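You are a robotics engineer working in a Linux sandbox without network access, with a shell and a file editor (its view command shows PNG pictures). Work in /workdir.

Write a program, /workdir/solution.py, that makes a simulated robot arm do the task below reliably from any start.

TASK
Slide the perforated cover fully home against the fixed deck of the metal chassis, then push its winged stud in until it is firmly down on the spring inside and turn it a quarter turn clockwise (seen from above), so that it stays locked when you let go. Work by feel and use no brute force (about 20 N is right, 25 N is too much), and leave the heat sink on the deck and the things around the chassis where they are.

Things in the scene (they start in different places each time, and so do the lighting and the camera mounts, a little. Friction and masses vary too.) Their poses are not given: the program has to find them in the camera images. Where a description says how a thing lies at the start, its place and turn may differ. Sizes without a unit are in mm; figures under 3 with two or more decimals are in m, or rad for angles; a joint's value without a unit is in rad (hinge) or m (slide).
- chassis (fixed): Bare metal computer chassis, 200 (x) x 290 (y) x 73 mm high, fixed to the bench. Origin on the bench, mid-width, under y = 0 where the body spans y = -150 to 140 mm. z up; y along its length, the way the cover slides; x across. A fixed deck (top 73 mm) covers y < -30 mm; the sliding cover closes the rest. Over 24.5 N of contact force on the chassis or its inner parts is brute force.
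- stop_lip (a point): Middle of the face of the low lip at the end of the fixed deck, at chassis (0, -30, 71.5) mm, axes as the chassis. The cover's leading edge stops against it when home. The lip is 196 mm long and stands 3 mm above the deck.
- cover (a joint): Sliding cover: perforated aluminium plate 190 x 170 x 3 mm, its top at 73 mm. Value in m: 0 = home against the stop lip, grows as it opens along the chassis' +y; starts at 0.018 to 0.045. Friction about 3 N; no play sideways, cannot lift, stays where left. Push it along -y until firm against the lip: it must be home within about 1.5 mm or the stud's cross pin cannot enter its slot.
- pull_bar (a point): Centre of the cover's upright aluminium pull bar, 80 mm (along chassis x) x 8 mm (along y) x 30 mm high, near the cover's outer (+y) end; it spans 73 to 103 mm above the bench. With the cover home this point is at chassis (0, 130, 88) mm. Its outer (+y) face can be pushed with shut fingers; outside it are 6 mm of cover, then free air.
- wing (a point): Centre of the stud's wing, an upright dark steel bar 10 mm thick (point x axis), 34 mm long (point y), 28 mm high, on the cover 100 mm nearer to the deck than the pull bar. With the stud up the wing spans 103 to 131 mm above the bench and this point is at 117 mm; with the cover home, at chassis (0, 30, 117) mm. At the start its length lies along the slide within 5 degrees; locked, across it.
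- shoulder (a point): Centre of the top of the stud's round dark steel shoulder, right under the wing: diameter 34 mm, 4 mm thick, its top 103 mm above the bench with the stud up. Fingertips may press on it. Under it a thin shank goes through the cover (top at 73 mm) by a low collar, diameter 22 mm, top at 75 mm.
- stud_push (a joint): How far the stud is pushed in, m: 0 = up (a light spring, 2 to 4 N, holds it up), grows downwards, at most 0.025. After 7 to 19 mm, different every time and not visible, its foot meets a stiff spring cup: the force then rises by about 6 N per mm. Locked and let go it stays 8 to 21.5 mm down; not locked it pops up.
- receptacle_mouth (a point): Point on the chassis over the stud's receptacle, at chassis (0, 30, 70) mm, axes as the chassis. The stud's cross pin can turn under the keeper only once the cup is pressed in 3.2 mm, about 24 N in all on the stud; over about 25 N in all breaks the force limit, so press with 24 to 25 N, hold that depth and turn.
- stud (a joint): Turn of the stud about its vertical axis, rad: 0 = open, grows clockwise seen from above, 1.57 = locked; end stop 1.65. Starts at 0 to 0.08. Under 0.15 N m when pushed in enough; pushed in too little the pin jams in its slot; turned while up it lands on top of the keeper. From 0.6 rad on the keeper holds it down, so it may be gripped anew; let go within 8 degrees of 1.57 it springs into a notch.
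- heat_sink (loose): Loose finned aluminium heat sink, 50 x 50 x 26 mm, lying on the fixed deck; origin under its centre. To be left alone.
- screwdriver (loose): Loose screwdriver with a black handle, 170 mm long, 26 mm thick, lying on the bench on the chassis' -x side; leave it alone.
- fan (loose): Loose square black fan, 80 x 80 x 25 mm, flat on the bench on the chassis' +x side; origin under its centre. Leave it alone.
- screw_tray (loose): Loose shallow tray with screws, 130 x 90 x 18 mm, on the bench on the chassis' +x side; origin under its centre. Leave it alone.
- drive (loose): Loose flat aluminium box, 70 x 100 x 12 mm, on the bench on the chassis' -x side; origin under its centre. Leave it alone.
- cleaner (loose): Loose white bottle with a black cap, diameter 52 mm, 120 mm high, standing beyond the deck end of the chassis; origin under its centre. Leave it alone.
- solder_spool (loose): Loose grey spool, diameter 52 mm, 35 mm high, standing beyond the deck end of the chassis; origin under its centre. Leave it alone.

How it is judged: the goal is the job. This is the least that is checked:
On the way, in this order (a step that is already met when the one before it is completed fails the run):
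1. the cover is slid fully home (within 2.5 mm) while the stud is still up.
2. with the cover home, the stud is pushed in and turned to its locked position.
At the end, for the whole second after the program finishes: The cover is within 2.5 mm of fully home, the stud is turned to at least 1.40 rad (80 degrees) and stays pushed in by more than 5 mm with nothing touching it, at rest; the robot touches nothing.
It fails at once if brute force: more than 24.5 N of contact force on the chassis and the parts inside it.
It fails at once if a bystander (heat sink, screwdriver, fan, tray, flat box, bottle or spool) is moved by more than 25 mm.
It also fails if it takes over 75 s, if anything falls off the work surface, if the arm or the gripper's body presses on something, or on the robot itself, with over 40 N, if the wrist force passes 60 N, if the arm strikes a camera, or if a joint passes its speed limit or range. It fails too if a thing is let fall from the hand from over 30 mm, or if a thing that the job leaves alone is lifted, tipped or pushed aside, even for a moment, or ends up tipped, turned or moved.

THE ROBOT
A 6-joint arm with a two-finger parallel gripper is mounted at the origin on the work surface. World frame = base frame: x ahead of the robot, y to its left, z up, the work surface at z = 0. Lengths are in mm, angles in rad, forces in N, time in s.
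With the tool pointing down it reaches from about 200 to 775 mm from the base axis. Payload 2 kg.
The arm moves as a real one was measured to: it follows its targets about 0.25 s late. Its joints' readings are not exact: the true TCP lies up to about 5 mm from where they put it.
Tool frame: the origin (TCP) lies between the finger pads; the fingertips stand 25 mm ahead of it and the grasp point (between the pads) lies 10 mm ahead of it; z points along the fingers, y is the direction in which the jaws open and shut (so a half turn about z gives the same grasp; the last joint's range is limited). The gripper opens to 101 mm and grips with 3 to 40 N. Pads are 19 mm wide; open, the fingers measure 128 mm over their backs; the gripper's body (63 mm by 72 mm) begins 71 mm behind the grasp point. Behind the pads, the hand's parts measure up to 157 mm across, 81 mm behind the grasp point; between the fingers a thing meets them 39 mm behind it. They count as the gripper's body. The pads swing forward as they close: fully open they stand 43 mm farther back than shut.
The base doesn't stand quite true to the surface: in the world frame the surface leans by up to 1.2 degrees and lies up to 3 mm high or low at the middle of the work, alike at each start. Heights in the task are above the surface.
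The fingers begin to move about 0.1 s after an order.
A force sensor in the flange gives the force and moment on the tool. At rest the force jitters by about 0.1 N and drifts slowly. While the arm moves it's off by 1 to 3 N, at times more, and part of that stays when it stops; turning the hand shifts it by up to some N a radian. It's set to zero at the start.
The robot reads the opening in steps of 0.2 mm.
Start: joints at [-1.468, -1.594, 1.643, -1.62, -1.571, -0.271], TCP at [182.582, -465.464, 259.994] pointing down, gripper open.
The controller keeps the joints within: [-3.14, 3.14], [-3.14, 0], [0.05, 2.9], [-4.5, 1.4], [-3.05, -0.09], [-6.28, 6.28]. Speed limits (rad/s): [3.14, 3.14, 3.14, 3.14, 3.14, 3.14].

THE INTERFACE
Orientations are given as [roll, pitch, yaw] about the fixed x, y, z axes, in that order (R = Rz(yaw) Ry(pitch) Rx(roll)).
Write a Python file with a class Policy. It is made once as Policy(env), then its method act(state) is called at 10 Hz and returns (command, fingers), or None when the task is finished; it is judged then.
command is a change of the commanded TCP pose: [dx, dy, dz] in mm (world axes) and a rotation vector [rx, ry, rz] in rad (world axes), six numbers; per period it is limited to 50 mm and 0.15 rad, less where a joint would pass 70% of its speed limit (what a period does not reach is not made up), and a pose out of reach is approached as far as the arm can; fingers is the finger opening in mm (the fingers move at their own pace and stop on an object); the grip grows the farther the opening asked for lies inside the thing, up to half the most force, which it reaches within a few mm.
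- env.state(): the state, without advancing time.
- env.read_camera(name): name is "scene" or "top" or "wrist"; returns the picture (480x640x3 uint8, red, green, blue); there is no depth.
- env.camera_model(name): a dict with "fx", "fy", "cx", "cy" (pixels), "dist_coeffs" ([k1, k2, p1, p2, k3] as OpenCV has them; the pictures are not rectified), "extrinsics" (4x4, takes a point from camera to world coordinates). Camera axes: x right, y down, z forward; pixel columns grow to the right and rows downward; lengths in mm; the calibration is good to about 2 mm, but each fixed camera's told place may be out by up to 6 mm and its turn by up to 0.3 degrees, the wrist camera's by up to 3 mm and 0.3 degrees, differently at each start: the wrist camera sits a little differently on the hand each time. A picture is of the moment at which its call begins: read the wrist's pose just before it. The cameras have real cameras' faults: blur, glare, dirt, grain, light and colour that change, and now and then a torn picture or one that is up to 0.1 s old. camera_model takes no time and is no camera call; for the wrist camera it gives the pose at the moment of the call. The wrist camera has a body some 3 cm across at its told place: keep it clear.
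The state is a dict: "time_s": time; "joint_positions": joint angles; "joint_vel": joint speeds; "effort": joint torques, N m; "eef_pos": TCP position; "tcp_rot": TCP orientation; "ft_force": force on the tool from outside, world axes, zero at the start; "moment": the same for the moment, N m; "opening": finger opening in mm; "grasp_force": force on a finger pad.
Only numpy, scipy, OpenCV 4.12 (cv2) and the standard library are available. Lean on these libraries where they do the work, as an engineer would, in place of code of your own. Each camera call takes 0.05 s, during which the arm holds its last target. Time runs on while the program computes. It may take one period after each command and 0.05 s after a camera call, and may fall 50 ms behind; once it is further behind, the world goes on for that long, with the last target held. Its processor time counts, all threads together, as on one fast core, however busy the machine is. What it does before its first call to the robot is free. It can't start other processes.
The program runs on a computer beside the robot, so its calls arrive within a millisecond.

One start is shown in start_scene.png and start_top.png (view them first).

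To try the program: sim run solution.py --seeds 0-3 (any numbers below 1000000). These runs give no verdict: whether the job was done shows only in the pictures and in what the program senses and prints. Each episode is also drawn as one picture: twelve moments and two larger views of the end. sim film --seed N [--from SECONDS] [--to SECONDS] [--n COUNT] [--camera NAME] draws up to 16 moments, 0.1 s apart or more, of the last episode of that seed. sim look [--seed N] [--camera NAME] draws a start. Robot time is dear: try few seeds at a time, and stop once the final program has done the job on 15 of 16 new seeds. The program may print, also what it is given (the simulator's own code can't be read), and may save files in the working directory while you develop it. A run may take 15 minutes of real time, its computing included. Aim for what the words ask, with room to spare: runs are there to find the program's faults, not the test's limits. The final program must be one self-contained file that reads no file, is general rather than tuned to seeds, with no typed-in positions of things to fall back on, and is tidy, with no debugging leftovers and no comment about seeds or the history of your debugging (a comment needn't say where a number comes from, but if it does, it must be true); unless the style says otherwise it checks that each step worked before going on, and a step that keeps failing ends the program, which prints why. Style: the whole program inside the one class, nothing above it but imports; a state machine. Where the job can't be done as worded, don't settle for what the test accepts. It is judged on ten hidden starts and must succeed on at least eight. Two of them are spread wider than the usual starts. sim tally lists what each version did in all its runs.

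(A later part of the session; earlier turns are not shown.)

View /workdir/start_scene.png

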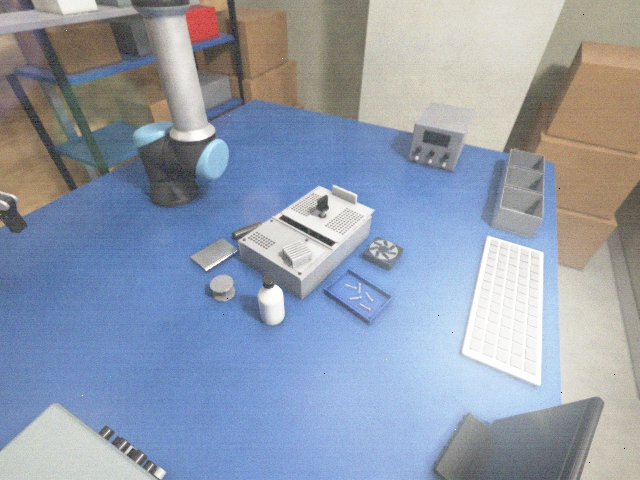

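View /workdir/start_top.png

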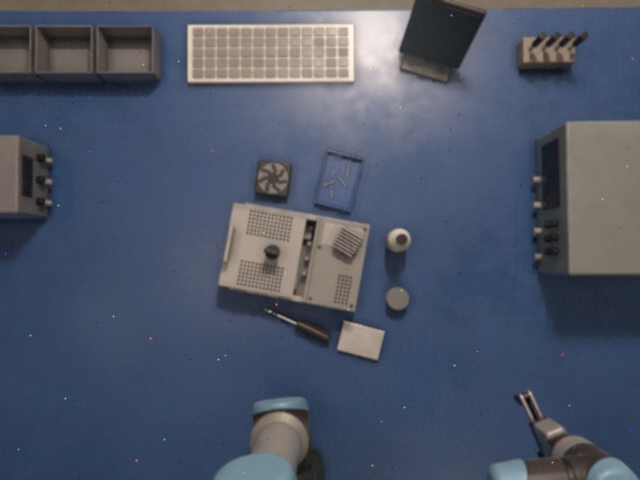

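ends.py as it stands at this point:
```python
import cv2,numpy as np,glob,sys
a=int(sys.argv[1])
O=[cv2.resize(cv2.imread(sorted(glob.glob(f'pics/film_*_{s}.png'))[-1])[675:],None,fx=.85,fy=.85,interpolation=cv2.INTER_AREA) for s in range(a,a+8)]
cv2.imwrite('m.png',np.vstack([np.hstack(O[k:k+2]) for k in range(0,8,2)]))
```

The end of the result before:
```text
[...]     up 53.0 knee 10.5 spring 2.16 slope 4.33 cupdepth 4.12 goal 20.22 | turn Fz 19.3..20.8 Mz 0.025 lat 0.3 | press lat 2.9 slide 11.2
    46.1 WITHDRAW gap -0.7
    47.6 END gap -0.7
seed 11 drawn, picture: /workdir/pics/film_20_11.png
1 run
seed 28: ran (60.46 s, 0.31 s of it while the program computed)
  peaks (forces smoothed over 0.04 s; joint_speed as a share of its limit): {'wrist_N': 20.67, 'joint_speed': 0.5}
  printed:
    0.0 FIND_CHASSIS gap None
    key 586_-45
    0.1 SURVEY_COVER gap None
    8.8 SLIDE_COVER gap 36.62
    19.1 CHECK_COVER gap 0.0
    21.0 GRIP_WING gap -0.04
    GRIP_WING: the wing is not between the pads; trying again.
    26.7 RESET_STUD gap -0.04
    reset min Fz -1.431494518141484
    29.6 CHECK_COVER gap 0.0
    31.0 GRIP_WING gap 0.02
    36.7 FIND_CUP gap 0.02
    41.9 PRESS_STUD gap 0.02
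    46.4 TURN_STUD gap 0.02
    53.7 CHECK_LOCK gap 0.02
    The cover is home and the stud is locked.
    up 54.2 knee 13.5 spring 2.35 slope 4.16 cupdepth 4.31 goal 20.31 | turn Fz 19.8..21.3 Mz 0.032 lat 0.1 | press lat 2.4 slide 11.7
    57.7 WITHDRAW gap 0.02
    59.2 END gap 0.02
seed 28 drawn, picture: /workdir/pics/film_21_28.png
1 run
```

```bash
cd /workdir; sim run solution.py --seeds 200-207 | grep -v drawn; sim run solution.py --seeds 208-215 | grep -v drawn; python3 ends.py 208; cp m.png m2.png; python3 ends.py 200
```

```bash
cd /workdir; cat solution.py
```

```text
seed 200: ran (46.54 s, 0.39 s of it while the program computed)
  peaks (forces smoothed over 0.04 s; joint_speed as a share of its limit): {'wrist_N': 20.1, 'joint_speed': 0.54}
  printed:
    The cover is home and the stud is locked.
seed 201: ran (46.15 s, 0.3 s of it while the program computed)
  peaks (forces smoothed over 0.04 s; joint_speed as a share of its limit): {'wrist_N': 19.61, 'joint_speed': 0.56}
  printed:
    The cover is home and the stud is locked.
seed 202: ran (46.26 s, 0.21 s of it while the program computed)
  peaks (forces smoothed over 0.04 s; joint_speed as a share of its limit): {'wrist_N': 20.39, 'joint_speed': 0.52}
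  printed:
    The cover is home and the stud is locked.
seed 203: ran (46.62 s, 0.27 s of it while the program computed)
  peaks (forces smoothed over 0.04 s; joint_speed as a share of its limit): {'wrist_N': 19.63, 'joint_speed': 0.58}
  printed:
    The cover is home and the stud is locked.
seed 204: ran (50.54 s, 0.29 s of it while the program computed)
  peaks (forces smoothed over 0.04 s; joint_speed as a share of its limit): {'wrist_N': 19.82, 'joint_speed': 0.51}
  printed:
    The cover is home and the stud is locked.
seed 205: ran (49.93 s, 0.28 s of it while the program computed)
  peaks (forces smoothed over 0.04 s; joint_speed as a share of its limit): {'wrist_N': 20.53, 'joint_speed': 0.52}
  printed:
    The cover is home and the stud is locked.
seed 206: ran (51.04 s, 0.29 s of it while the program computed)
  peaks (forces smoothed over 0.04 s; joint_speed as a share of its limit): {'wrist_N': 20.68, 'joint_speed': 0.5}
  printed:
    The cover is home and the stud is locked.
seed 207: ran (47.1 s, 0.55 s of it while the program computed)
  peaks (forces smoothed over 0.04 s; joint_speed as a share of its limit): {'wrist_N': 19.89, 'joint_speed': 0.53}
  printed:
    The cover is home and the stud is locked.
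8 run
seed 208: ran (49.15 s, 0.3 s of it while the program computed)
  peaks (forces smoothed over 0.04 s; joint_speed as a share of its limit): {'wrist_N': 20.43, 'joint_speed': 0.5}
  printed:
    The cover is home and the stud is locked.
seed 209: ran (49.43 s, 0.38 s of it while the program computed)
  peaks (forces smoothed over 0.04 s; joint_speed as a share of its limit): {'wrist_N': 20.06, 'joint_speed': 0.54}
  printed:
    The cover is home and the stud is locked.
seed 210: ran (48.66 s, 0.31 s of it while the program computed)
  peaks (forces smoothed over 0.04 s; joint_speed as a share of its limit): {'wrist_N': 20.04, 'joint_speed': 0.52}
  printed:
    The cover is home and the stud is locked.
seed 211: ran (47.53 s, 0.28 s of it while the program computed)
  peaks (forces smoothed over 0.04 s; joint_speed as a share of its limit): {'wrist_N': 19.66, 'joint_speed': 0.51}
  printed:
    The cover is home and the stud is locked.
seed 212: ran (49.44 s, 0.29 s of it while the program computed)
  peaks (forces smoothed over 0.04 s; joint_speed as a share of its limit): {'wrist_N': 20.72, 'joint_speed': 0.49}
  printed:
    The cover is home and the stud is locked.
seed 213: ran (50.25 s, 0.3 s of it while the program computed)
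  peaks (forces smoothed over 0.04 s; joint_speed as a share of its limit): {'wrist_N': 20.2, 'joint_speed': 0.52}
  printed:
    The cover is home and the stud is locked.
seed 214: ran (49.34 s, 0.29 s of it while the program computed)
  peaks (forces smoothed over 0.04 s; joint_speed as a share of its limit): {'wrist_N': 19.89, 'joint_speed': 0.54}
  printed:
    The cover is home and the stud is locked.
seed 215: ran (48.97 s, 0.32 s of it while the program computed)
  peaks (forces smoothed over 0.04 s; joint_speed as a share of its limit): {'wrist_N': 20.08, 'joint_speed': 0.5}
  printed:
    The cover is home and the stud is locked.
8 run
```

```text
import cv2
import numpy as np
from scipy.optimize import least_squares
from scipy.spatial import cKDTree
from scipy.spatial.transform import Rotation


class Policy:
    """Slides the cover home, then presses and turns its stud until it is locked.

    A state machine: each state is a generator that yields once per control period and
    returns the name of the next state. Units are mm, rad, N, N m and s. Poses are 4x4
    matrices. The cover frame has the chassis' axes and its origin where the stud's axis
    meets the top of the cover.
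    """

    PERIOD = 0.1
    DEADLINE = 69.0
    MAX_TRIES = 3

    # The cover frame in the chassis frame, with the cover home.
    COVER_TOP = 73.0
    STUD_HOME_Y = 30.0

    # Features in the cover frame. The perforation was measured in wrist pictures.
    LEADING_EDGE_Y = -60.0
    BAR_FACE_Y = 104.0
    LIP_Z = 3.0
    SHOULDER_Z = 30.0
    HOLE_PITCH = 8.5
    HOLES = (HOLE_PITCH * np.mgrid[-3:4, -5.5:6, 0:1].reshape(3, -1, 1).T
             + [[[-58, 20, 0]], [[58, 20, 0]]]).reshape(-1, 3)
    MIN_HOLES = 70

    # The hand, and heights of the TCP over the cover.
    TIP_AHEAD = 25.0
    PAD_HALF_WIDTH = 9.5
    SENSOR_LEVER = 0.31  # m, from the force sensor to the fingertips
    STRADDLE_OPENING = 16.0
    SURVEY_Z = 140.0
    HOVER_Z = 100.0
    PUSH_Z = 39.0

    # The stud.
    WING_THICKNESS = 10.0
    OPEN_TURN = 0.04
    HELD_TURN = 0.6
    LOCKED_TURN = 1.575

    # Forces.
    HOME_FORCE = 9.0
    CUP_FORCE = 18.0  # on top of the light spring, so about 20 N in all
    EXTRA_PRESS = 1.3  # added each time the pin jams
    MAX_PRESS = 23.3
    RELEASE_FORCE = 14.0
    OVERLOAD = 25.5  # a reading, so it allows for the sensor's error in motion
    JAM_TORQUE = 0.08
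    MAX_TORQUE = 0.2

    def __init__(self, env):
        self.env = env
        self.states = {
            "FIND_CHASSIS": self.find_chassis,
            "SURVEY_COVER": self.survey_cover,
            "SLIDE_COVER": self.slide_cover,
            "CHECK_COVER": self.check_cover,
            "GRIP_WING": self.grip_wing,
            "FIND_CUP": self.find_cup,
            "PRESS_STUD": self.press_stud,
            "TURN_STUD": self.turn_stud,
            "CHECK_LOCK": self.check_lock,
            "RESET_STUD": self.reset_stud,
            "WITHDRAW": self.withdraw,
        }
        self.failures = dict.fromkeys(self.states, 0)
        self.state = self.activity = None
        self.enter("FIND_CHASSIS")

        self.sensed = None  # latest robot state
        self.target = None  # wanted TCP pose in the world
        self.commanded = None  # TCP pose that the controller holds
        self.point = np.zeros(3)  # wanted TCP position in the cover frame
        self.turn = 0.0  # wanted turn of the hand, counted as the stud's
        self.fingers = 100.0

        self.cover = None  # cover frame in the world
        self.gap = None  # distance of the cover from home
        self.mount_error = np.eye(4)  # correction of the wrist camera's pose, in the tool frame
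        self.zero = np.zeros(4)  # reading of load() with nothing touching the hand
        self.zero_by_turn = np.zeros((3, 4))  # its change with the turn, as a polynomial
        self.stud_up_z = None  # TCP height with the fingertips on the raised shoulder
        self.press_force = None

    def act(self, state):
        self.sensed = state
        if self.target is None:
            self.synchronise()
        if state["time_s"] > self.DEADLINE and self.state not in ("WITHDRAW", "END"):
            print(f"Giving up in {self.state}: out of time.")
            self.enter("WITHDRAW")
        while self.state != "END":
            try:
                next(self.activity)
            except StopIteration as finished:
                self.enter(finished.value)
                continue
            before, self.commanded = self.commanded, self.target
            turn = Rotation.from_matrix(self.target[:3, :3] @ before[:3, :3].T)
            return np.r_[self.target[:3, 3] - before[:3, 3], turn.as_rotvec()], self.fingers
        return None

    def enter(self, state):
        self.state = state
        self.activity = None if state == "END" else self.states[state]()

    def retry(self, state, reason):
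        """Counts a failure of the present state; returns `state` unless it keeps failing."""
        self.failures[self.state] += 1
        if self.failures[self.state] >= self.MAX_TRIES:
            print(f"Giving up in {self.state}: {reason}.")
            return "WITHDRAW"
        print(f"{self.state}: {reason}; trying again.")
        return state

    # ---- States ----

    def find_chassis(self):
        """Locates the cover roughly with the top camera."""
        yield
        score, cover = self.match_chassis()
        if score < 0.35:
            return self.retry("FIND_CHASSIS", "no chassis in the top picture")
        self.cover = cover
        return "SURVEY_COVER"

    def survey_cover(self):
        """Looks at the cover from both ends of a quarter turn of the hand.

        This locates the cover, and calibrates the camera mount and the force sensor for
        the same turn on the stud.
        """
        point = [0, 10, self.SURVEY_Z - 20 * self.failures["SURVEY_COVER"]]
        views, turns, loads = [], [], []
        for turn in (np.pi / 2, 0.0):
            for _ in self.move(point, turn, speed=330, settle=8):
                if views:
                    turns.append(self.hand_turn())
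                    loads.append(self.load())
                yield
            view = yield from self.look_at_cover()
            self.synchronise()
            if view is None:
                return self.retry("SURVEY_COVER", "the cover's holes are not visible")
            views.append(view)
        self.zero_by_turn += np.polyfit(turns, loads, 2)
        self.gap = self.measure_gap(views[-1])
        self.calibrate_mount(views)
        return "SLIDE_COVER"

    def slide_cover(self):
        """Pushes the pull bar with shut fingers until the cover is firm against the lip."""
        touch_y = self.BAR_FACE_Y + self.PAD_HALF_WIDTH
        home_y = touch_y - self.gap
        self.fingers = 0.0
        yield from self.move([0, touch_y + 12, self.HOVER_Z], 0.0)
        yield from self.move([0, touch_y + 7, self.PUSH_Z], speed=120)
        yield from self.tare()
        while self.load()[1] < self.HOME_FORCE and self.point[1] > home_y - 12:
            yield from self.step([0, -0.8 if self.point[1] > home_y + 2 else -0.3, 0])
        firm = self.load()[1] >= self.HOME_FORCE
        yield from self.step([0, self.hand_point()[1] - self.point[1], 0])
        yield from self.move(self.point + [0, 7, 0], speed=40, settle=2)
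        yield from self.lift()
        if not firm:
            # The cover came along with the hand; feel for the lip from where it is now.
            self.cover = self.cover @ self.pose([0, -self.gap - 10, 0])
            self.gap = 2.0
            return self.retry("SLIDE_COVER", "the cover did not meet the lip")
        return "CHECK_COVER"

    def check_cover(self):
        """Locates the cover anew from over the stud and checks that it has closed the gap."""
        home = self.cover = self.cover @ self.pose([0, -self.gap, 0])
        self.gap = 0.0
        failures = self.failures["CHECK_COVER"]
        self.fingers = 100.0 if failures else self.STRADDLE_OPENING
        yield from self.move([0, 0, self.HOVER_Z + 20 * failures], self.OPEN_TURN, settle=8)
        view = yield from self.look_at_cover()
        if view is None:
            return self.retry("CHECK_COVER", "the cover's holes are not visible")
        self.cover = view["cover"]
        self.gap = (np.linalg.inv(home) @ self.cover)[1, 3]
        if self.gap > 1.5:
            return self.retry("SLIDE_COVER", f"the cover is {self.gap:.1f} mm short of home")
        return "GRIP_WING"

    def grip_wing(self):
        """Lowers the fingertips astride the wing onto the shoulder, then grips the wing."""
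        expected_z = self.SHOULDER_Z + self.TIP_AHEAD
        self.fingers = self.STRADDLE_OPENING
        yield from self.move([0, 0, self.HOVER_Z - 8], speed=60)
        yield from self.tare()
        while not self.touching() and self.point[2] > expected_z - 12:
            yield from self.step([0, 0, -2.0 if self.point[2] > expected_z + 6 else -0.4])
        self.stud_up_z = self.hand_point()[2]
        if not self.touching() or self.stud_up_z > expected_z + 10:
            yield from self.lift()
            return self.retry("CHECK_COVER", "the fingertips did not land on the shoulder")
        yield from self.comply(periods=3)
        self.fingers = 0.0
        yield from self.comply(periods=8)
        if not self.holding_wing():
            return self.retry("RESET_STUD", "the wing is not between the pads")
        return "FIND_CUP"

    def find_cup(self):
        """Pushes the stud in against its light spring until the stiff cup is felt."""
        depths, forces = [], []
        while self.stud_depth() < 24 and (len(forces) < 2 or min(forces[-2:]) < 7.5):
            yield from self.comply(-0.3)
            depths.append(self.stud_depth())
            forces.append(self.load()[2])
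        if not 6 < depths[-1] < 24:
            return self.retry("RESET_STUD", f"no spring cup, stopped {depths[-1]:.1f} mm in")
        before_cup = np.array(forces)[np.array(depths) < depths[-1] - 2]
        self.press_force = min(np.median(before_cup[-8:]) + self.CUP_FORCE, self.MAX_PRESS)
        return "PRESS_STUD"

    def press_stud(self):
        """Eases into the cup, ever more slowly, until the force stands at its goal."""
        shortfalls = []
        while len(shortfalls) < 100 and self.stud_depth() < 27:
            shortfalls.append(self.press_force - self.load()[2])
            if len(shortfalls) >= 5 and abs(np.mean(shortfalls[-5:])) < 0.15:
                return "TURN_STUD"
            yield from self.comply(-np.clip(0.028 * shortfalls[-1], -0.2, 0.2))
        return self.retry("RESET_STUD", "the pressing force was not reached")

    def turn_stud(self):
        """Turns at a fixed depth, slowly until the pin is under the keeper."""
        start_torque = self.load()[3]
        while self.hand_turn() < self.LOCKED_TURN - 0.005:
            held = self.hand_turn() > self.HELD_TURN
            _, _, force, torque = self.load()
            if force > self.OVERLOAD or torque - start_torque > self.MAX_TORQUE:
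                return self.retry("RESET_STUD", "the stud takes too much force to turn")
            if not held and torque - start_torque > self.JAM_TORQUE:
                yield from self.move(self.point, self.OPEN_TURN, settle=3)
                self.press_force = min(self.press_force + self.EXTRA_PRESS, self.MAX_PRESS)
                return self.retry("PRESS_STUD", "the pin jams in its slot")
            pace = np.interp(self.turn, [0.35, self.HELD_TURN], [0.01, 0.04])
            self.turn = min(self.turn + pace, self.LOCKED_TURN)
            yield from self.comply()
        if not self.holding_wing():
            return self.retry("RESET_STUD", "the wing did not follow the hand")
        return "CHECK_LOCK"

    def check_lock(self):
        """Eases off and lets go: a locked stud does not follow the fingertips up."""
        yield from self.let_go()
        yield from self.move([0, 0, self.stud_up_z - 3], speed=20, settle=6)
        if self.touching():
            return self.retry("RESET_STUD", "the stud came back up")
        print("The cover is home and the stud is locked.")
        return "WITHDRAW"

    def reset_stud(self):
        """Turns the stud back to open, lets it up and lifts the hand off it."""
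        self.turn = self.hand_turn()
        self.fingers = 0.0
        yield from self.comply(periods=4)
        while self.turn > self.OPEN_TURN:
            self.turn = max(self.turn - 0.06, self.OPEN_TURN)
            yield from self.comply()
        yield from self.comply(periods=4)
        yield from self.let_go()
        yield from self.lift()
        return "CHECK_COVER"

    def withdraw(self):
        """Leaves the hand clear of everything."""
        if self.cover is not None and self.point[2] < self.HOVER_Z:
            self.fingers = self.STRADDLE_OPENING
            yield from self.wait(2)
            yield from self.lift()
        yield from self.wait(5)
        return "END"

    # ---- Motion ----

    @staticmethod
    def pose(position, rotation=Rotation.identity()):
        matrix = np.eye(4)
        matrix[:3, :3] = rotation.as_matrix()
        matrix[:3, 3] = position
        return matrix

    def tool_pose(self, state):
        return self.pose(state["eef_pos"], Rotation.from_euler("xyz", state["tcp_rot"]))

    def synchronise(self):
        """Takes the resting arm's pose as the commanded one: speed limits can cut moves short."""
        self.target = self.commanded = self.tool_pose(self.sensed)

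    def goal_pose(self):
        """The TCP pose for self.point and self.turn; unturned, the jaws shut across the slide."""
        down = Rotation.from_euler("xyz", [np.pi, 0, -np.pi / 2 - self.turn])
        return self.cover @ self.pose(self.point, down)

    def hand_point(self):
        return (self.sensed["eef_pos"] - self.cover[:3, 3]) @ self.cover[:3, :3]

    def hand_turn(self):
        x, y, _ = self.tool_pose(self.sensed)[:3, 0] @ self.cover[:3, :3]
        return np.arctan2(-x, -y)

    def stud_depth(self):
        return self.stud_up_z - self.hand_point()[2]

    def move(self, point, turn=None, speed=250.0, spin=1.1, settle=0):
        """Moves smoothly to a point of the cover frame, then waits `settle` periods."""
        self.point = np.array(point, float)
        self.turn = self.turn if turn is None else turn
        start, goal = self.target, self.goal_pose()
        shift = goal[:3, 3] - start[:3, 3]
        facing = Rotation.from_matrix(start[:3, :3])
        swing = (Rotation.from_matrix(goal[:3, :3]) * facing.inv()).as_rotvec()
        duration = 1.5 * max(np.linalg.norm(shift) / speed, np.linalg.norm(swing) / spin)
        steps = max(3, int(np.ceil(duration / self.PERIOD)))
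        for phase in np.arange(1, steps + 1) / steps:
            share = phase ** 2 * (3 - 2 * phase)
            self.target = self.pose(start[:3, 3] + share * shift,
                                    Rotation.from_rotvec(share * swing) * facing)
            yield
        yield from self.wait(settle)

    def lift(self):
        yield from self.move([*self.point[:2], self.HOVER_Z], speed=100)

    def step(self, shift):
        self.point = self.point + shift
        self.target = self.goal_pose()
        yield

    def comply(self, rise=0.0, periods=1):
        """Rises by `rise` each period while giving way to sideways forces."""
        for _ in range(periods):
            yield from self.step([*np.clip(0.025 * self.load()[:2], -0.15, 0.15), rise])

    def let_go(self):
        """Takes most of the pressure off the stud, opens the jaws and backs off a little."""
        for _ in range(15):
            if self.load()[2] < self.RELEASE_FORCE:
                break
            yield from self.comply(0.2)
        self.fingers = self.STRADDLE_OPENING
        yield from self.comply(periods=3)
        yield from self.comply(0.3, periods=10)

    @staticmethod
    def wait(periods):
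        for _ in range(periods):
            yield

    # ---- Touch ----

    def load(self):
        """Force (x, y, z) on the fingertips and torque about z, in the cover's axes.

        The sideways forces come from the moments, which are much steadier in motion.
        """
        axes = self.cover[:3, :3]
        force, moment = self.sensed["ft_force"] @ axes, self.sensed["moment"] @ axes
        reading = np.array([-moment[1] / self.SENSOR_LEVER, moment[0] / self.SENSOR_LEVER,
                            force[2], moment[2]])
        return reading - self.zero - np.polyval(self.zero_by_turn, self.hand_turn())

    def tare(self):
        """Lets the arm come to rest and zeroes load()."""
        yield from self.wait(5)
        loads = []
        for _ in range(5):
            yield
            loads.append(self.load())
        self.zero += np.mean(loads, axis=0)

    def touching(self):
        """Whether the open fingers touch something; the pads feel even the light spring."""
        return self.sensed["grasp_force"] > 0.2 or self.load()[2] > 5

    def holding_wing(self):
        return (self.sensed["grasp_force"] > 10
                and abs(self.sensed["opening"] - self.WING_THICKNESS) < 1.8)

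    # ---- Vision ----

    @staticmethod
    def intrinsics(camera):
        matrix = np.array([[camera["fx"], 0, camera["cx"]], [0, camera["fy"], camera["cy"]],
                           [0, 0, 1]])
        return matrix, np.asarray(camera["dist_coeffs"], float)

    @staticmethod
    def log_brightness(channel):
        return np.log(cv2.medianBlur(np.ascontiguousarray(channel), 3).astype(np.float32) + 12)

    @staticmethod
    def blur(image, sigma):
        return cv2.GaussianBlur(image, (0, 0), sigma)

    def rectify(self, image, camera, frame, corner, scale, size):
        """Resamples a picture on a plane of `frame`, from `corner` on, at `scale` mm a pixel."""
        plane = np.linalg.inv(camera["extrinsics"]) @ frame @ self.pose(corner)
        homography = plane[:3, [0, 1, 3]] * [scale, scale, 1]
        maps = cv2.initUndistortRectifyMap(*self.intrinsics(camera), np.linalg.inv(homography),
                                           np.eye(3), size, cv2.CV_32FC1)
        return cv2.remap(image, *maps, cv2.INTER_LINEAR, borderMode=cv2.BORDER_REPLICATE)

    def match_chassis(self):
        """Matches the chassis' outline in the top view; returns the score and the cover frame."""
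        scale, radius, corner = 4.0, 56, np.array([-50.0, -700.0, self.COVER_TOP])
        reds = [self.env.read_camera("top")[..., 0] for _ in range(3)]
        red = self.blur(self.log_brightness(np.median(reds, axis=0).astype(np.uint8)), 0.7)
        bench = self.rectify(red, self.env.camera_model("top"), np.eye(4), corner, scale,
                             (280, 350))
        bench -= self.blur(bench, 4)
        north, east = np.mgrid[-radius:radius + 1, -radius:radius + 1] * scale

        def match(yaw, gap):
            x = east * np.cos(yaw) + north * np.sin(yaw)
            y = north * np.cos(yaw) - east * np.sin(yaw)

            def fill(depth):
                return np.clip(depth / scale + 0.5, 0, 1).astype(np.float32)

            def box(half_width, low, high):
                return fill(np.minimum(half_width - abs(x), np.minimum(y - low, high - y)))

            shape = (np.maximum(box(100, -150, 140), box(95, 0, 140 + gap))
                     - box(92, -30, gap - 30)
                     - 0.6 * fill(17 - np.hypot(x, y - self.STUD_HOME_Y - gap)))
            scores = cv2.matchTemplate(bench, shape - self.blur(shape, 4), cv2.TM_CCOEFF_NORMED)
            _, score, _, pixel = cv2.minMaxLoc(scores)
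            return score, yaw, gap, pixel

        rough = max(match(yaw, 31) for yaw in np.radians(np.arange(-180, 180, 4)))[1]
        score, yaw, gap, pixel = max(match(rough + flip + step, gap) for flip in (0, np.pi)
                                     for step in np.radians(np.arange(-3, 4))
                                     for gap in (19, 25, 31, 37, 44))
        origin = corner + np.r_[(np.array(pixel) + radius) * scale, 0]
        chassis = self.pose(origin, Rotation.from_euler("z", yaw))
        return score, chassis @ self.pose([0, self.STUD_HOME_Y + gap, 0])

    def look_at_cover(self):
        """Takes wrist pictures until two agree on the cover's pose; returns that view or None."""
        previous = None
        for _ in range(8):
            tool = self.tool_pose(self.env.state())
            camera = dict(self.env.camera_model("wrist"))
            camera["extrinsics"] = (tool @ self.mount_error @ np.linalg.inv(tool)
                                    @ camera["extrinsics"])
            picture = self.env.read_camera("wrist")
            image = self.log_brightness(cv2.cvtColor(picture, cv2.COLOR_RGB2GRAY))
            cover = self.fit_cover(image, camera)
            yield
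            if cover is None:
                continue
            if previous is not None and np.abs(self.hole_shifts(cover, previous)).max() < 0.4:
                return {"cover": cover, "tool": tool, "image": image, "camera": camera}
            previous = cover
        return None

    def hole_shifts(self, first, second):
        """How far apart two poses of the cover put each hole."""
        difference = first - second
        return self.HOLES @ difference[:3, :3].T + difference[:3, 3]

    def find_spots(self, image, camera, cover):
        """Centres of the dark, hole-sized spots on the plane of `cover`, in that frame."""
        scale, corner = 0.5, np.array([-125.0, -75.0, 0.0])
        flat = self.rectify(image, camera, cover, corner, scale, (500, 380))
        dark = self.blur(flat, 5) - self.blur(flat, 3)
        peaks = (dark == cv2.dilate(dark, np.ones((11, 11)))) & (dark > 0.01)
        row, column = np.argwhere(peaks[1:-1, 1:-1]).T + 1

        def vertex(before, after):
            curvature = np.minimum(before + after - 2 * dark[row, column], -1e-9)
            return 0.5 * (before - after) / curvature

        return corner + scale * np.c_[column + vertex(dark[row, column - 1], dark[row, column + 1]),
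                                      row + vertex(dark[row - 1, column], dark[row + 1, column]),
                                      np.zeros(len(row))]

    def fit_cover(self, image, camera):
        """Fits the perforation near where the cover is expected; returns its frame or None."""
        spots = self.find_spots(image, camera, self.cover)
        if len(spots) < self.MIN_HOLES:
            return None
        edges = np.arange(-30.5, 31)

        def vote(yaw):
            holes = Rotation.from_euler("z", yaw).apply(self.HOLES)
            offsets = (spots[:, None] - holes).reshape(-1, 3)
            offsets = offsets[(abs(offsets) < edges[-1]).all(axis=1)]
            votes = np.histogram2d(offsets[:, 1], offsets[:, 0], bins=[edges, edges])[0]
            votes = cv2.GaussianBlur(votes, (0, 0), 1.5, borderType=cv2.BORDER_CONSTANT)
            _, count, _, cell = cv2.minMaxLoc(votes)
            return count, holes + np.r_[edges[list(cell)] + 0.5, 0]

        _, guess = max(map(vote, np.radians([-3, -1.5, 0, 1.5, 3])), key=lambda result: result[0])
        cover = self.refine_pose(camera, self.cover, spots, guess, 3.0)
        if cover is None:
            return None

        # The pattern repeats, so the fit must beat those that are whole rows or columns away.
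        spots = self.find_spots(image, camera, cover)
        tree = cKDTree(spots)
        guesses = [self.HOLES + self.HOLE_PITCH * np.array([column, row, 0])
                   for column in range(-2, 3) for row in range(-2, 3)]
        counts = [np.sum(tree.query(guess)[0] < 0.8) for guess in guesses]
        second, best = np.argsort(counts)[-2:]
        if counts[best] - counts[second] < 4:
            return None
        return self.refine_pose(camera, cover, spots, guesses[best], 0.8)

    def refine_pose(self, camera, cover, spots, guess, tolerance):
        """Pairs the guessed holes with spots and solves for the cover frame without outliers."""
        lens = self.intrinsics(camera)
        seen = np.linalg.inv(camera["extrinsics"]) @ cover
        turn, shift = cv2.Rodrigues(seen[:3, :3])[0], seen[:3, 3:].copy()
        distance, nearest = cKDTree(spots).query(guess)
        pixels = cv2.projectPoints(spots[nearest], turn, shift, *lens)[0][:, 0]
        good = distance < tolerance
        for _ in range(3):
            if good.sum() < self.MIN_HOLES:
                return None
            turn, shift = cv2.solvePnPRefineLM(self.HOLES[good], pixels[good], *lens, turn, shift)
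            fitted = cv2.projectPoints(self.HOLES, turn, shift, *lens)[0][:, 0]
            error = np.linalg.norm(fitted - pixels, axis=1)
            good = error < max(0.4, 3 * np.median(error[good]))
        return camera["extrinsics"] @ self.pose(shift.ravel(), Rotation.from_rotvec(turn.ravel()))

    def measure_gap(self, view):
        """Distance from the cover's leading edge to where the bright lip meets the dark inside."""
        scale, widest, narrowest = 0.25, 60.0, 8.0
        strip = self.rectify(np.exp(view["image"]), view["camera"], view["cover"],
                             [-70, self.LEADING_EDGE_Y - widest, self.LIP_Z], scale,
                             (560, int((widest - narrowest) / scale)))
        fall = -np.median(np.diff(self.blur(strip, 2), axis=0), axis=1)
        return widest - scale * (fall.argmax() + 0.5)

    def calibrate_mount(self, views):
        """Finds the camera's sideways shift and tilt on the hand that make two views agree."""

        def error(values):
            return self.pose([*values[:2], 0], Rotation.from_rotvec([*values[2:], 0]))

        def covers(values):
            return [view["tool"] @ error(values) @ np.linalg.inv(view["tool"]) @ view["cover"]
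                    for view in views]

        values = least_squares(lambda v: self.hole_shifts(*covers(v)).ravel(), np.zeros(4)).x
        self.mount_error = error(values) @ self.mount_error
        self.cover = covers(values)[-1]
```

View /workdir/m.png

View /workdir/m2.png

```bash
cd /workdir; sim tally
```

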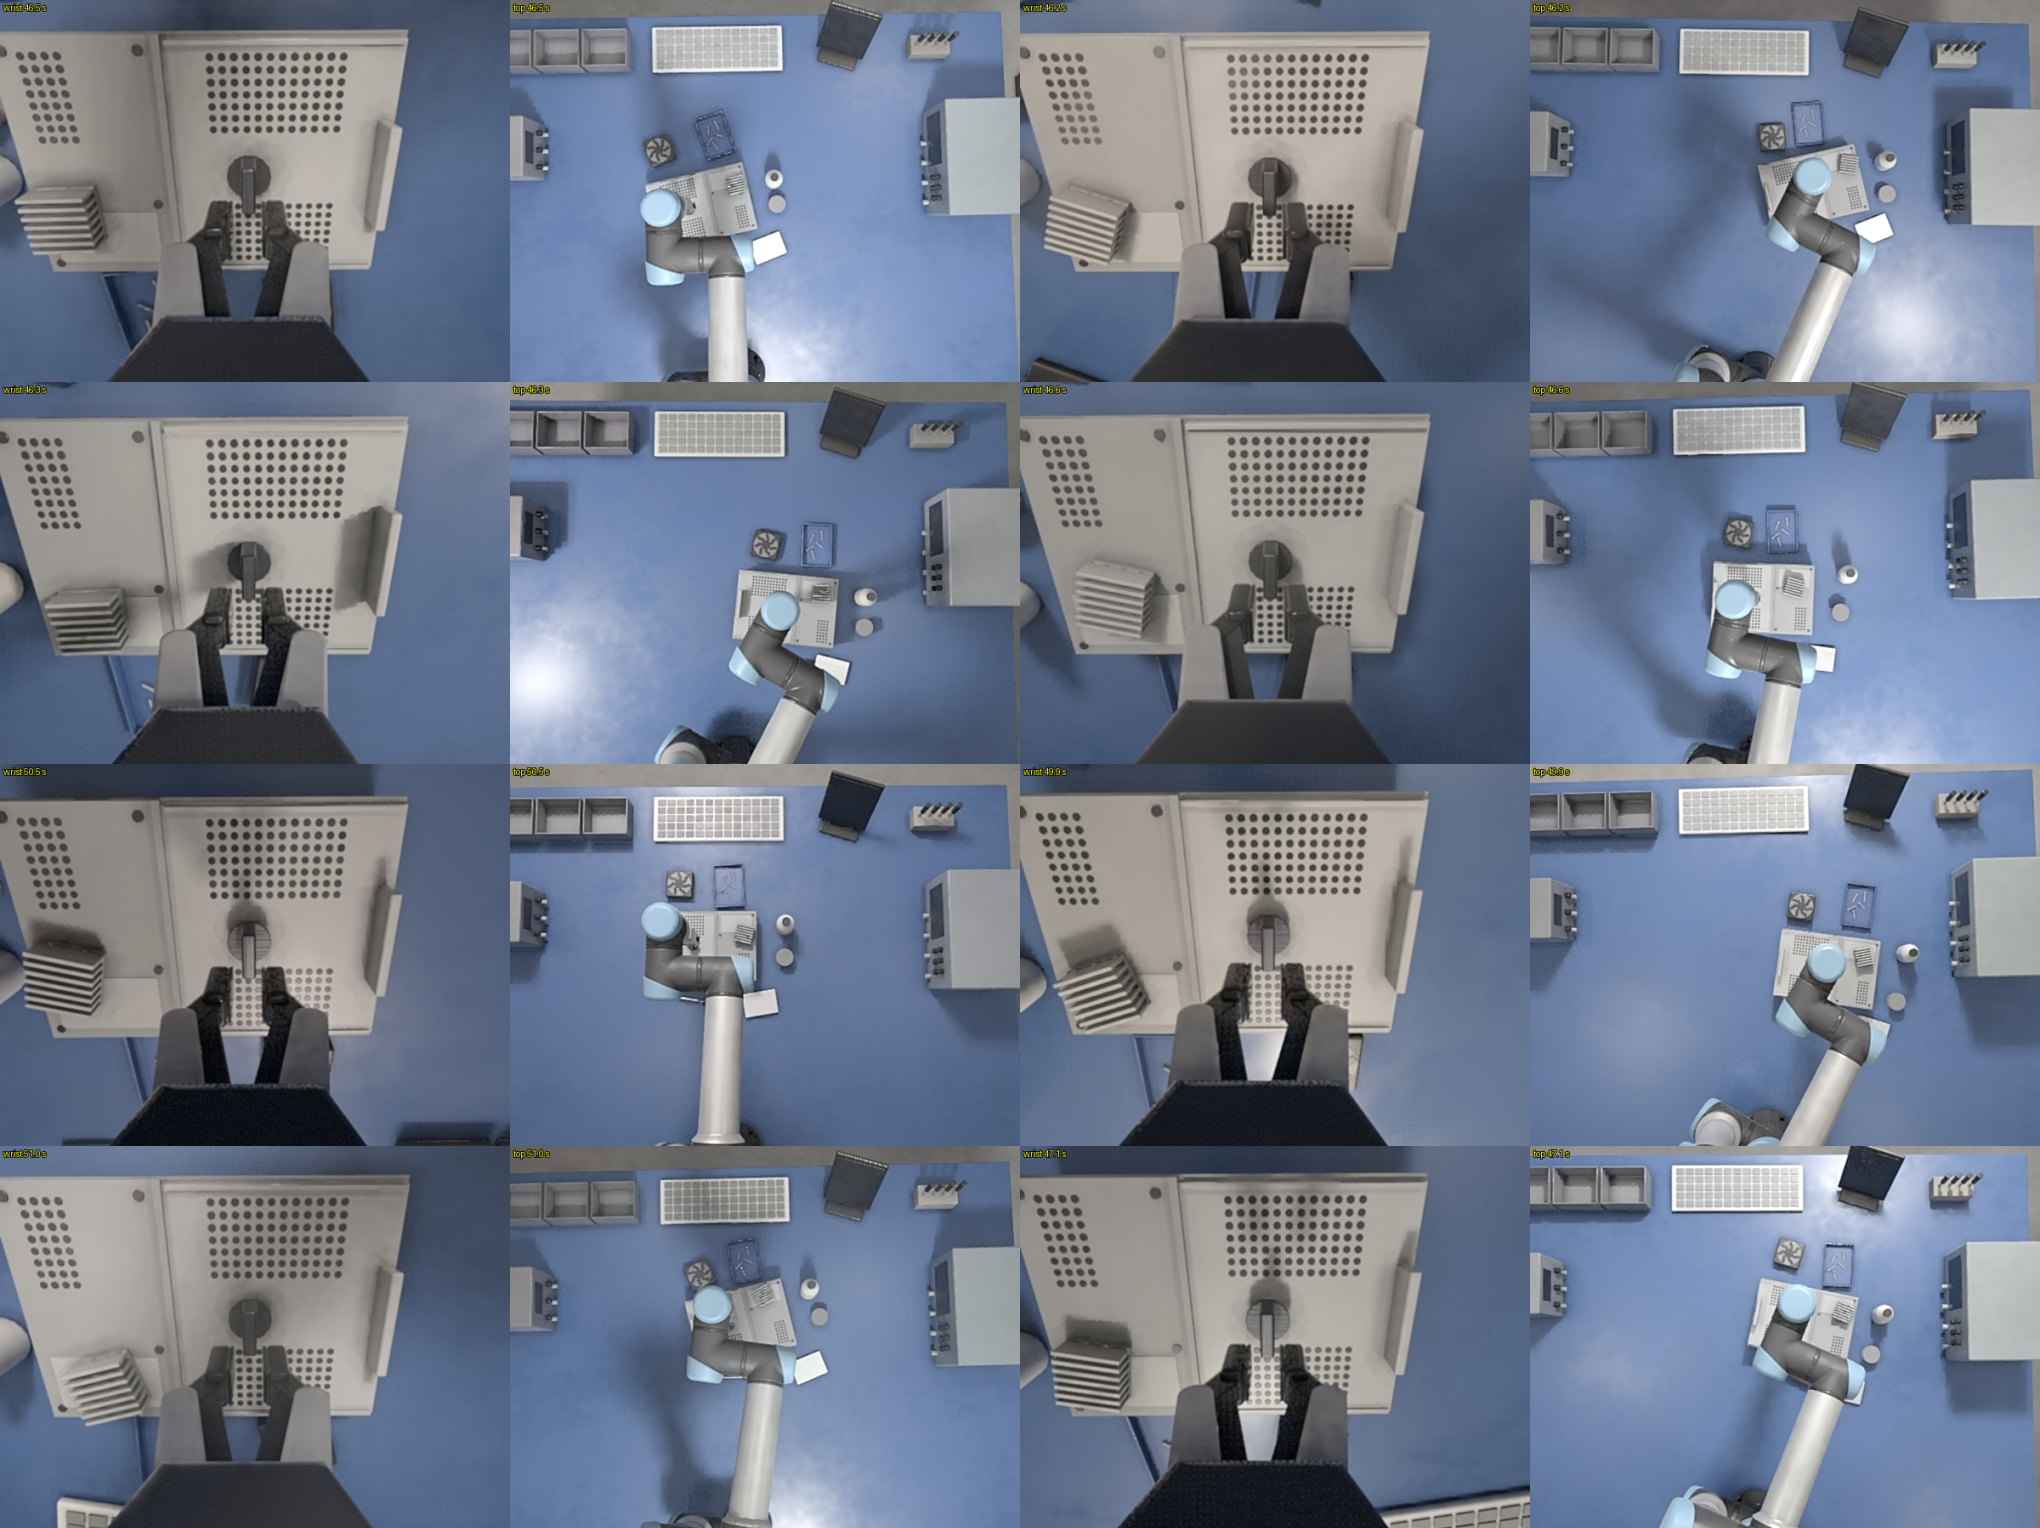

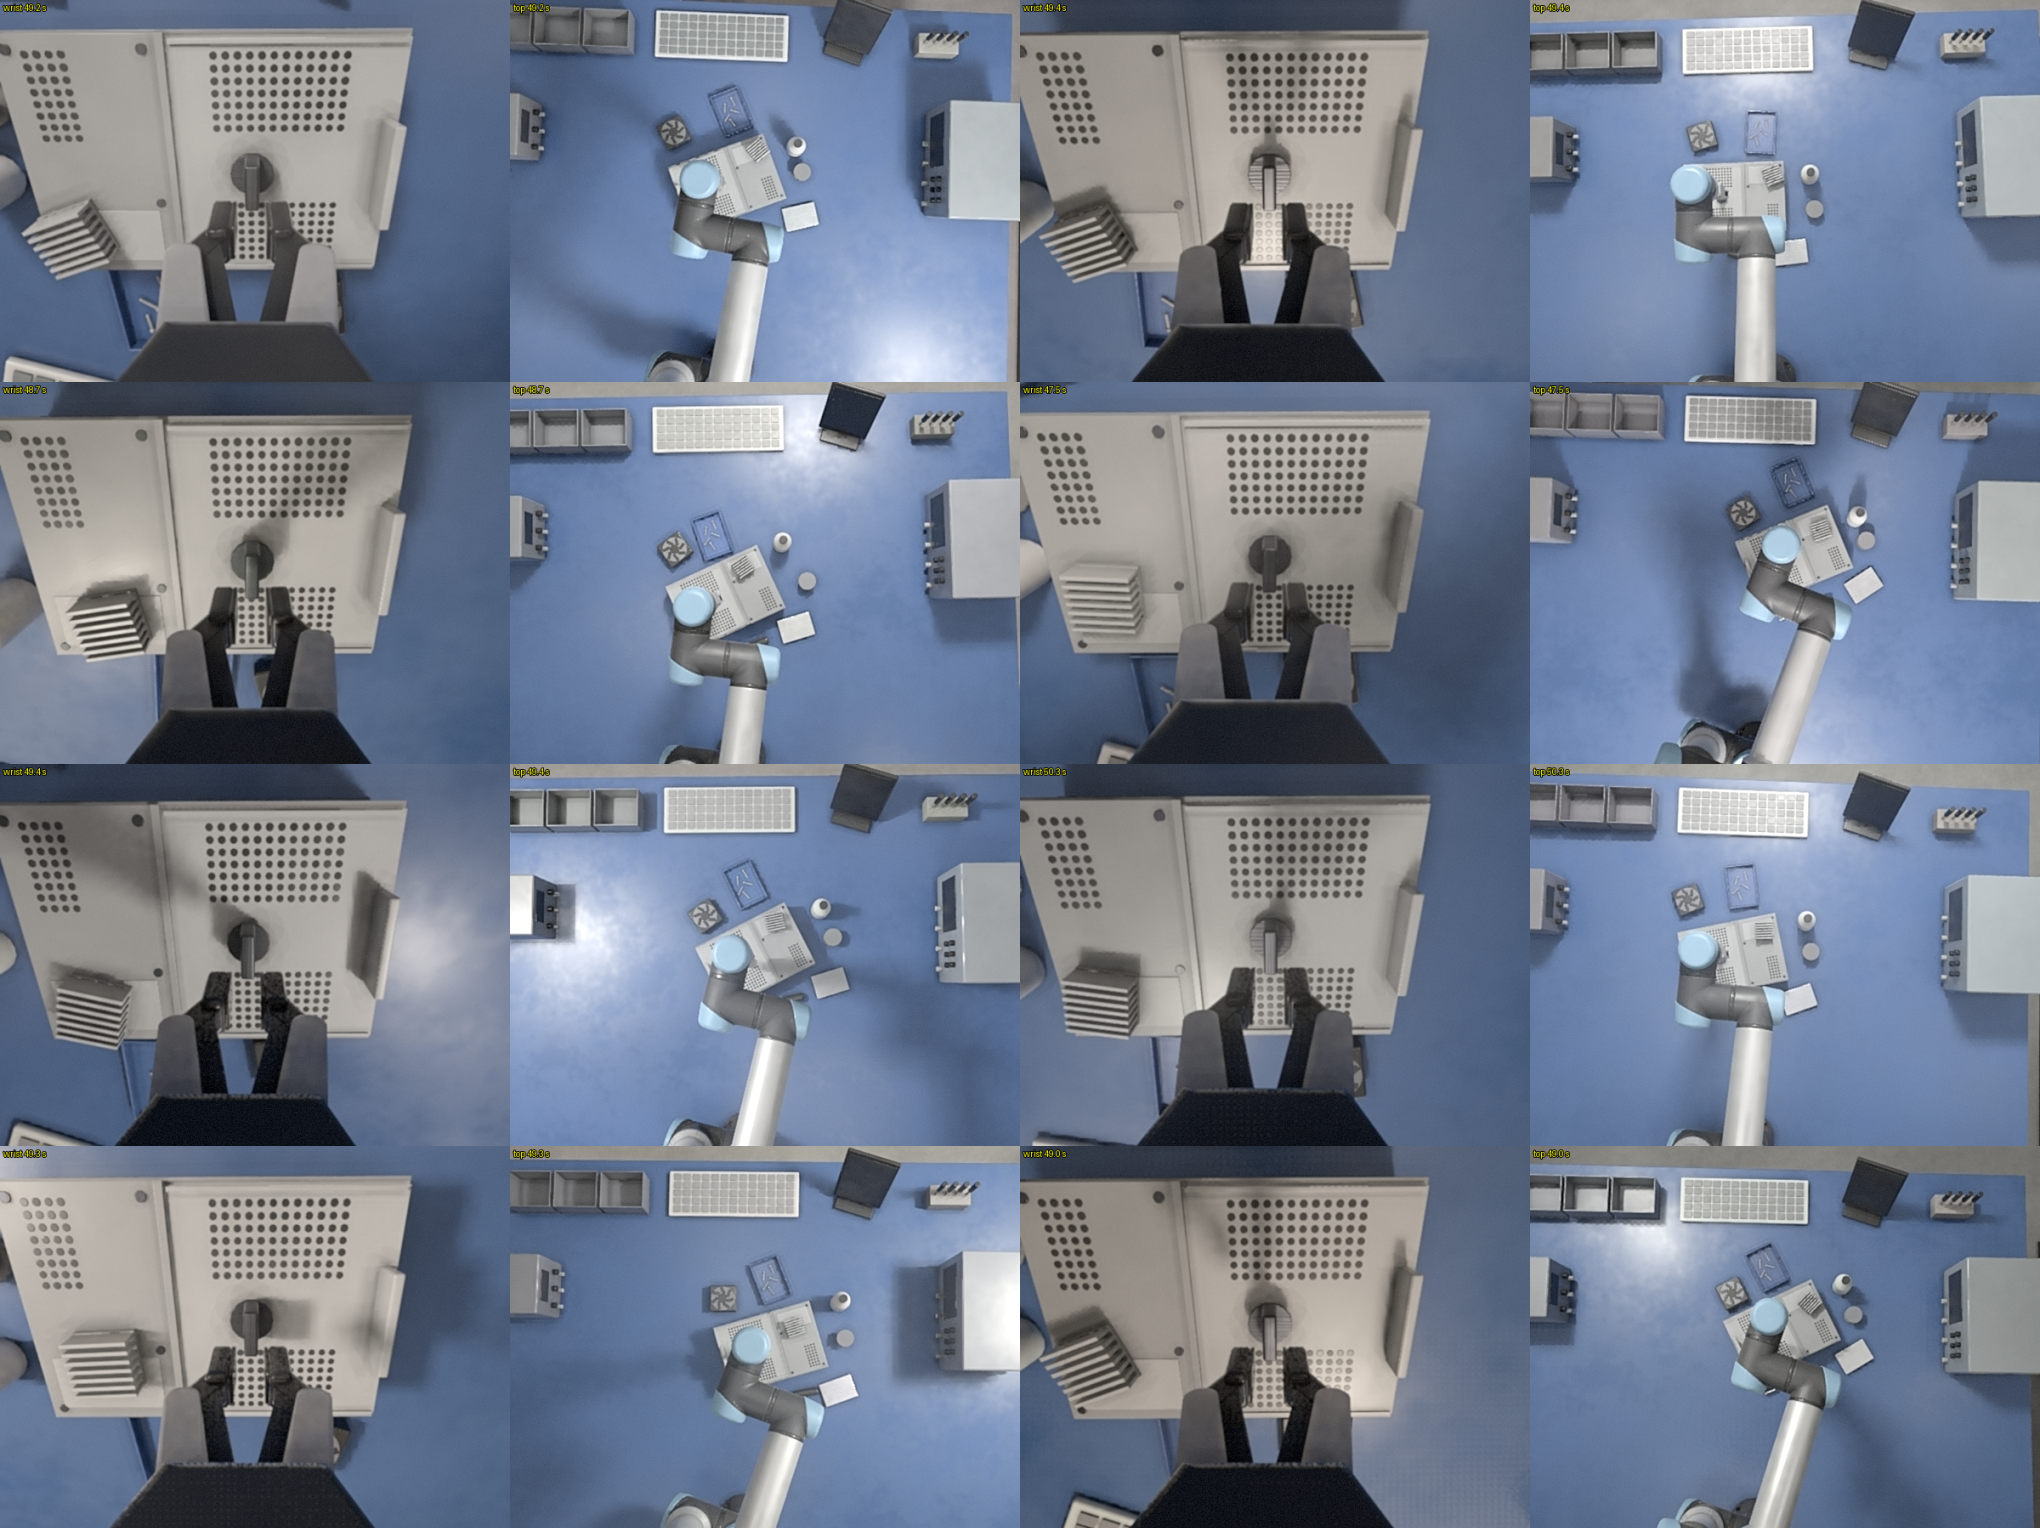

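```text
version 1, p0.py: 1 runs, on seeds 0; peak wrist force 0 N, highest fall 0 mm, largest shift of a thing to be left alone 0 mm
version 2, p1.py: 2 runs, on seeds 0-1; peak wrist force 14 N, highest fall 0 mm, largest shift of a thing to be left alone 0 mm
version 3, dev.py: 1 runs, on seeds 0; peak wrist force 23 N, highest fall 0 mm, largest shift of a thing to be left alone 0 mm
version 4, dev.py: 3 runs, on seeds 1-3; peak wrist force 23 N, highest fall 0 mm, largest shift of a thing to be left alone 0 mm
version 5, dev.py: 2 runs, on seeds 1-2; peak wrist force 20 N, highest fall 0 mm, largest shift of a thing to be left alone 0 mm
version 6, dev.py: 1 runs, on seeds 2; peak wrist force 15 N, highest fall 0 mm, largest shift of a thing to be left alone 0 mm
version 7, dev.py: 1 runs, on seeds 3; peak wrist force 22 N, highest fall 0 mm, largest shift of a thing to be left alone 0 mm
version 8, solution.py: 8 runs, on seeds 100-107; peak wrist force 20 N, highest fall 0 mm, largest shift of a thing to be left alone 0 mm
version 9, dev.py: 1 runs, on seeds 11; peak wrist force 20 N, highest fall 0 mm, largest shift of a thing to be left alone 0 mm
version 10, dev.py: 1 runs, on seeds 28; peak wrist force 21 N, highest fall 0 mm, largest shift of a thing to be left alone 0 mm
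version 11, solution.py as it stands: 16 runs, on seeds 200-215; peak wrist force 21 N, highest fall 0 mm, largest shift of a thing to be left alone 0 mm
```

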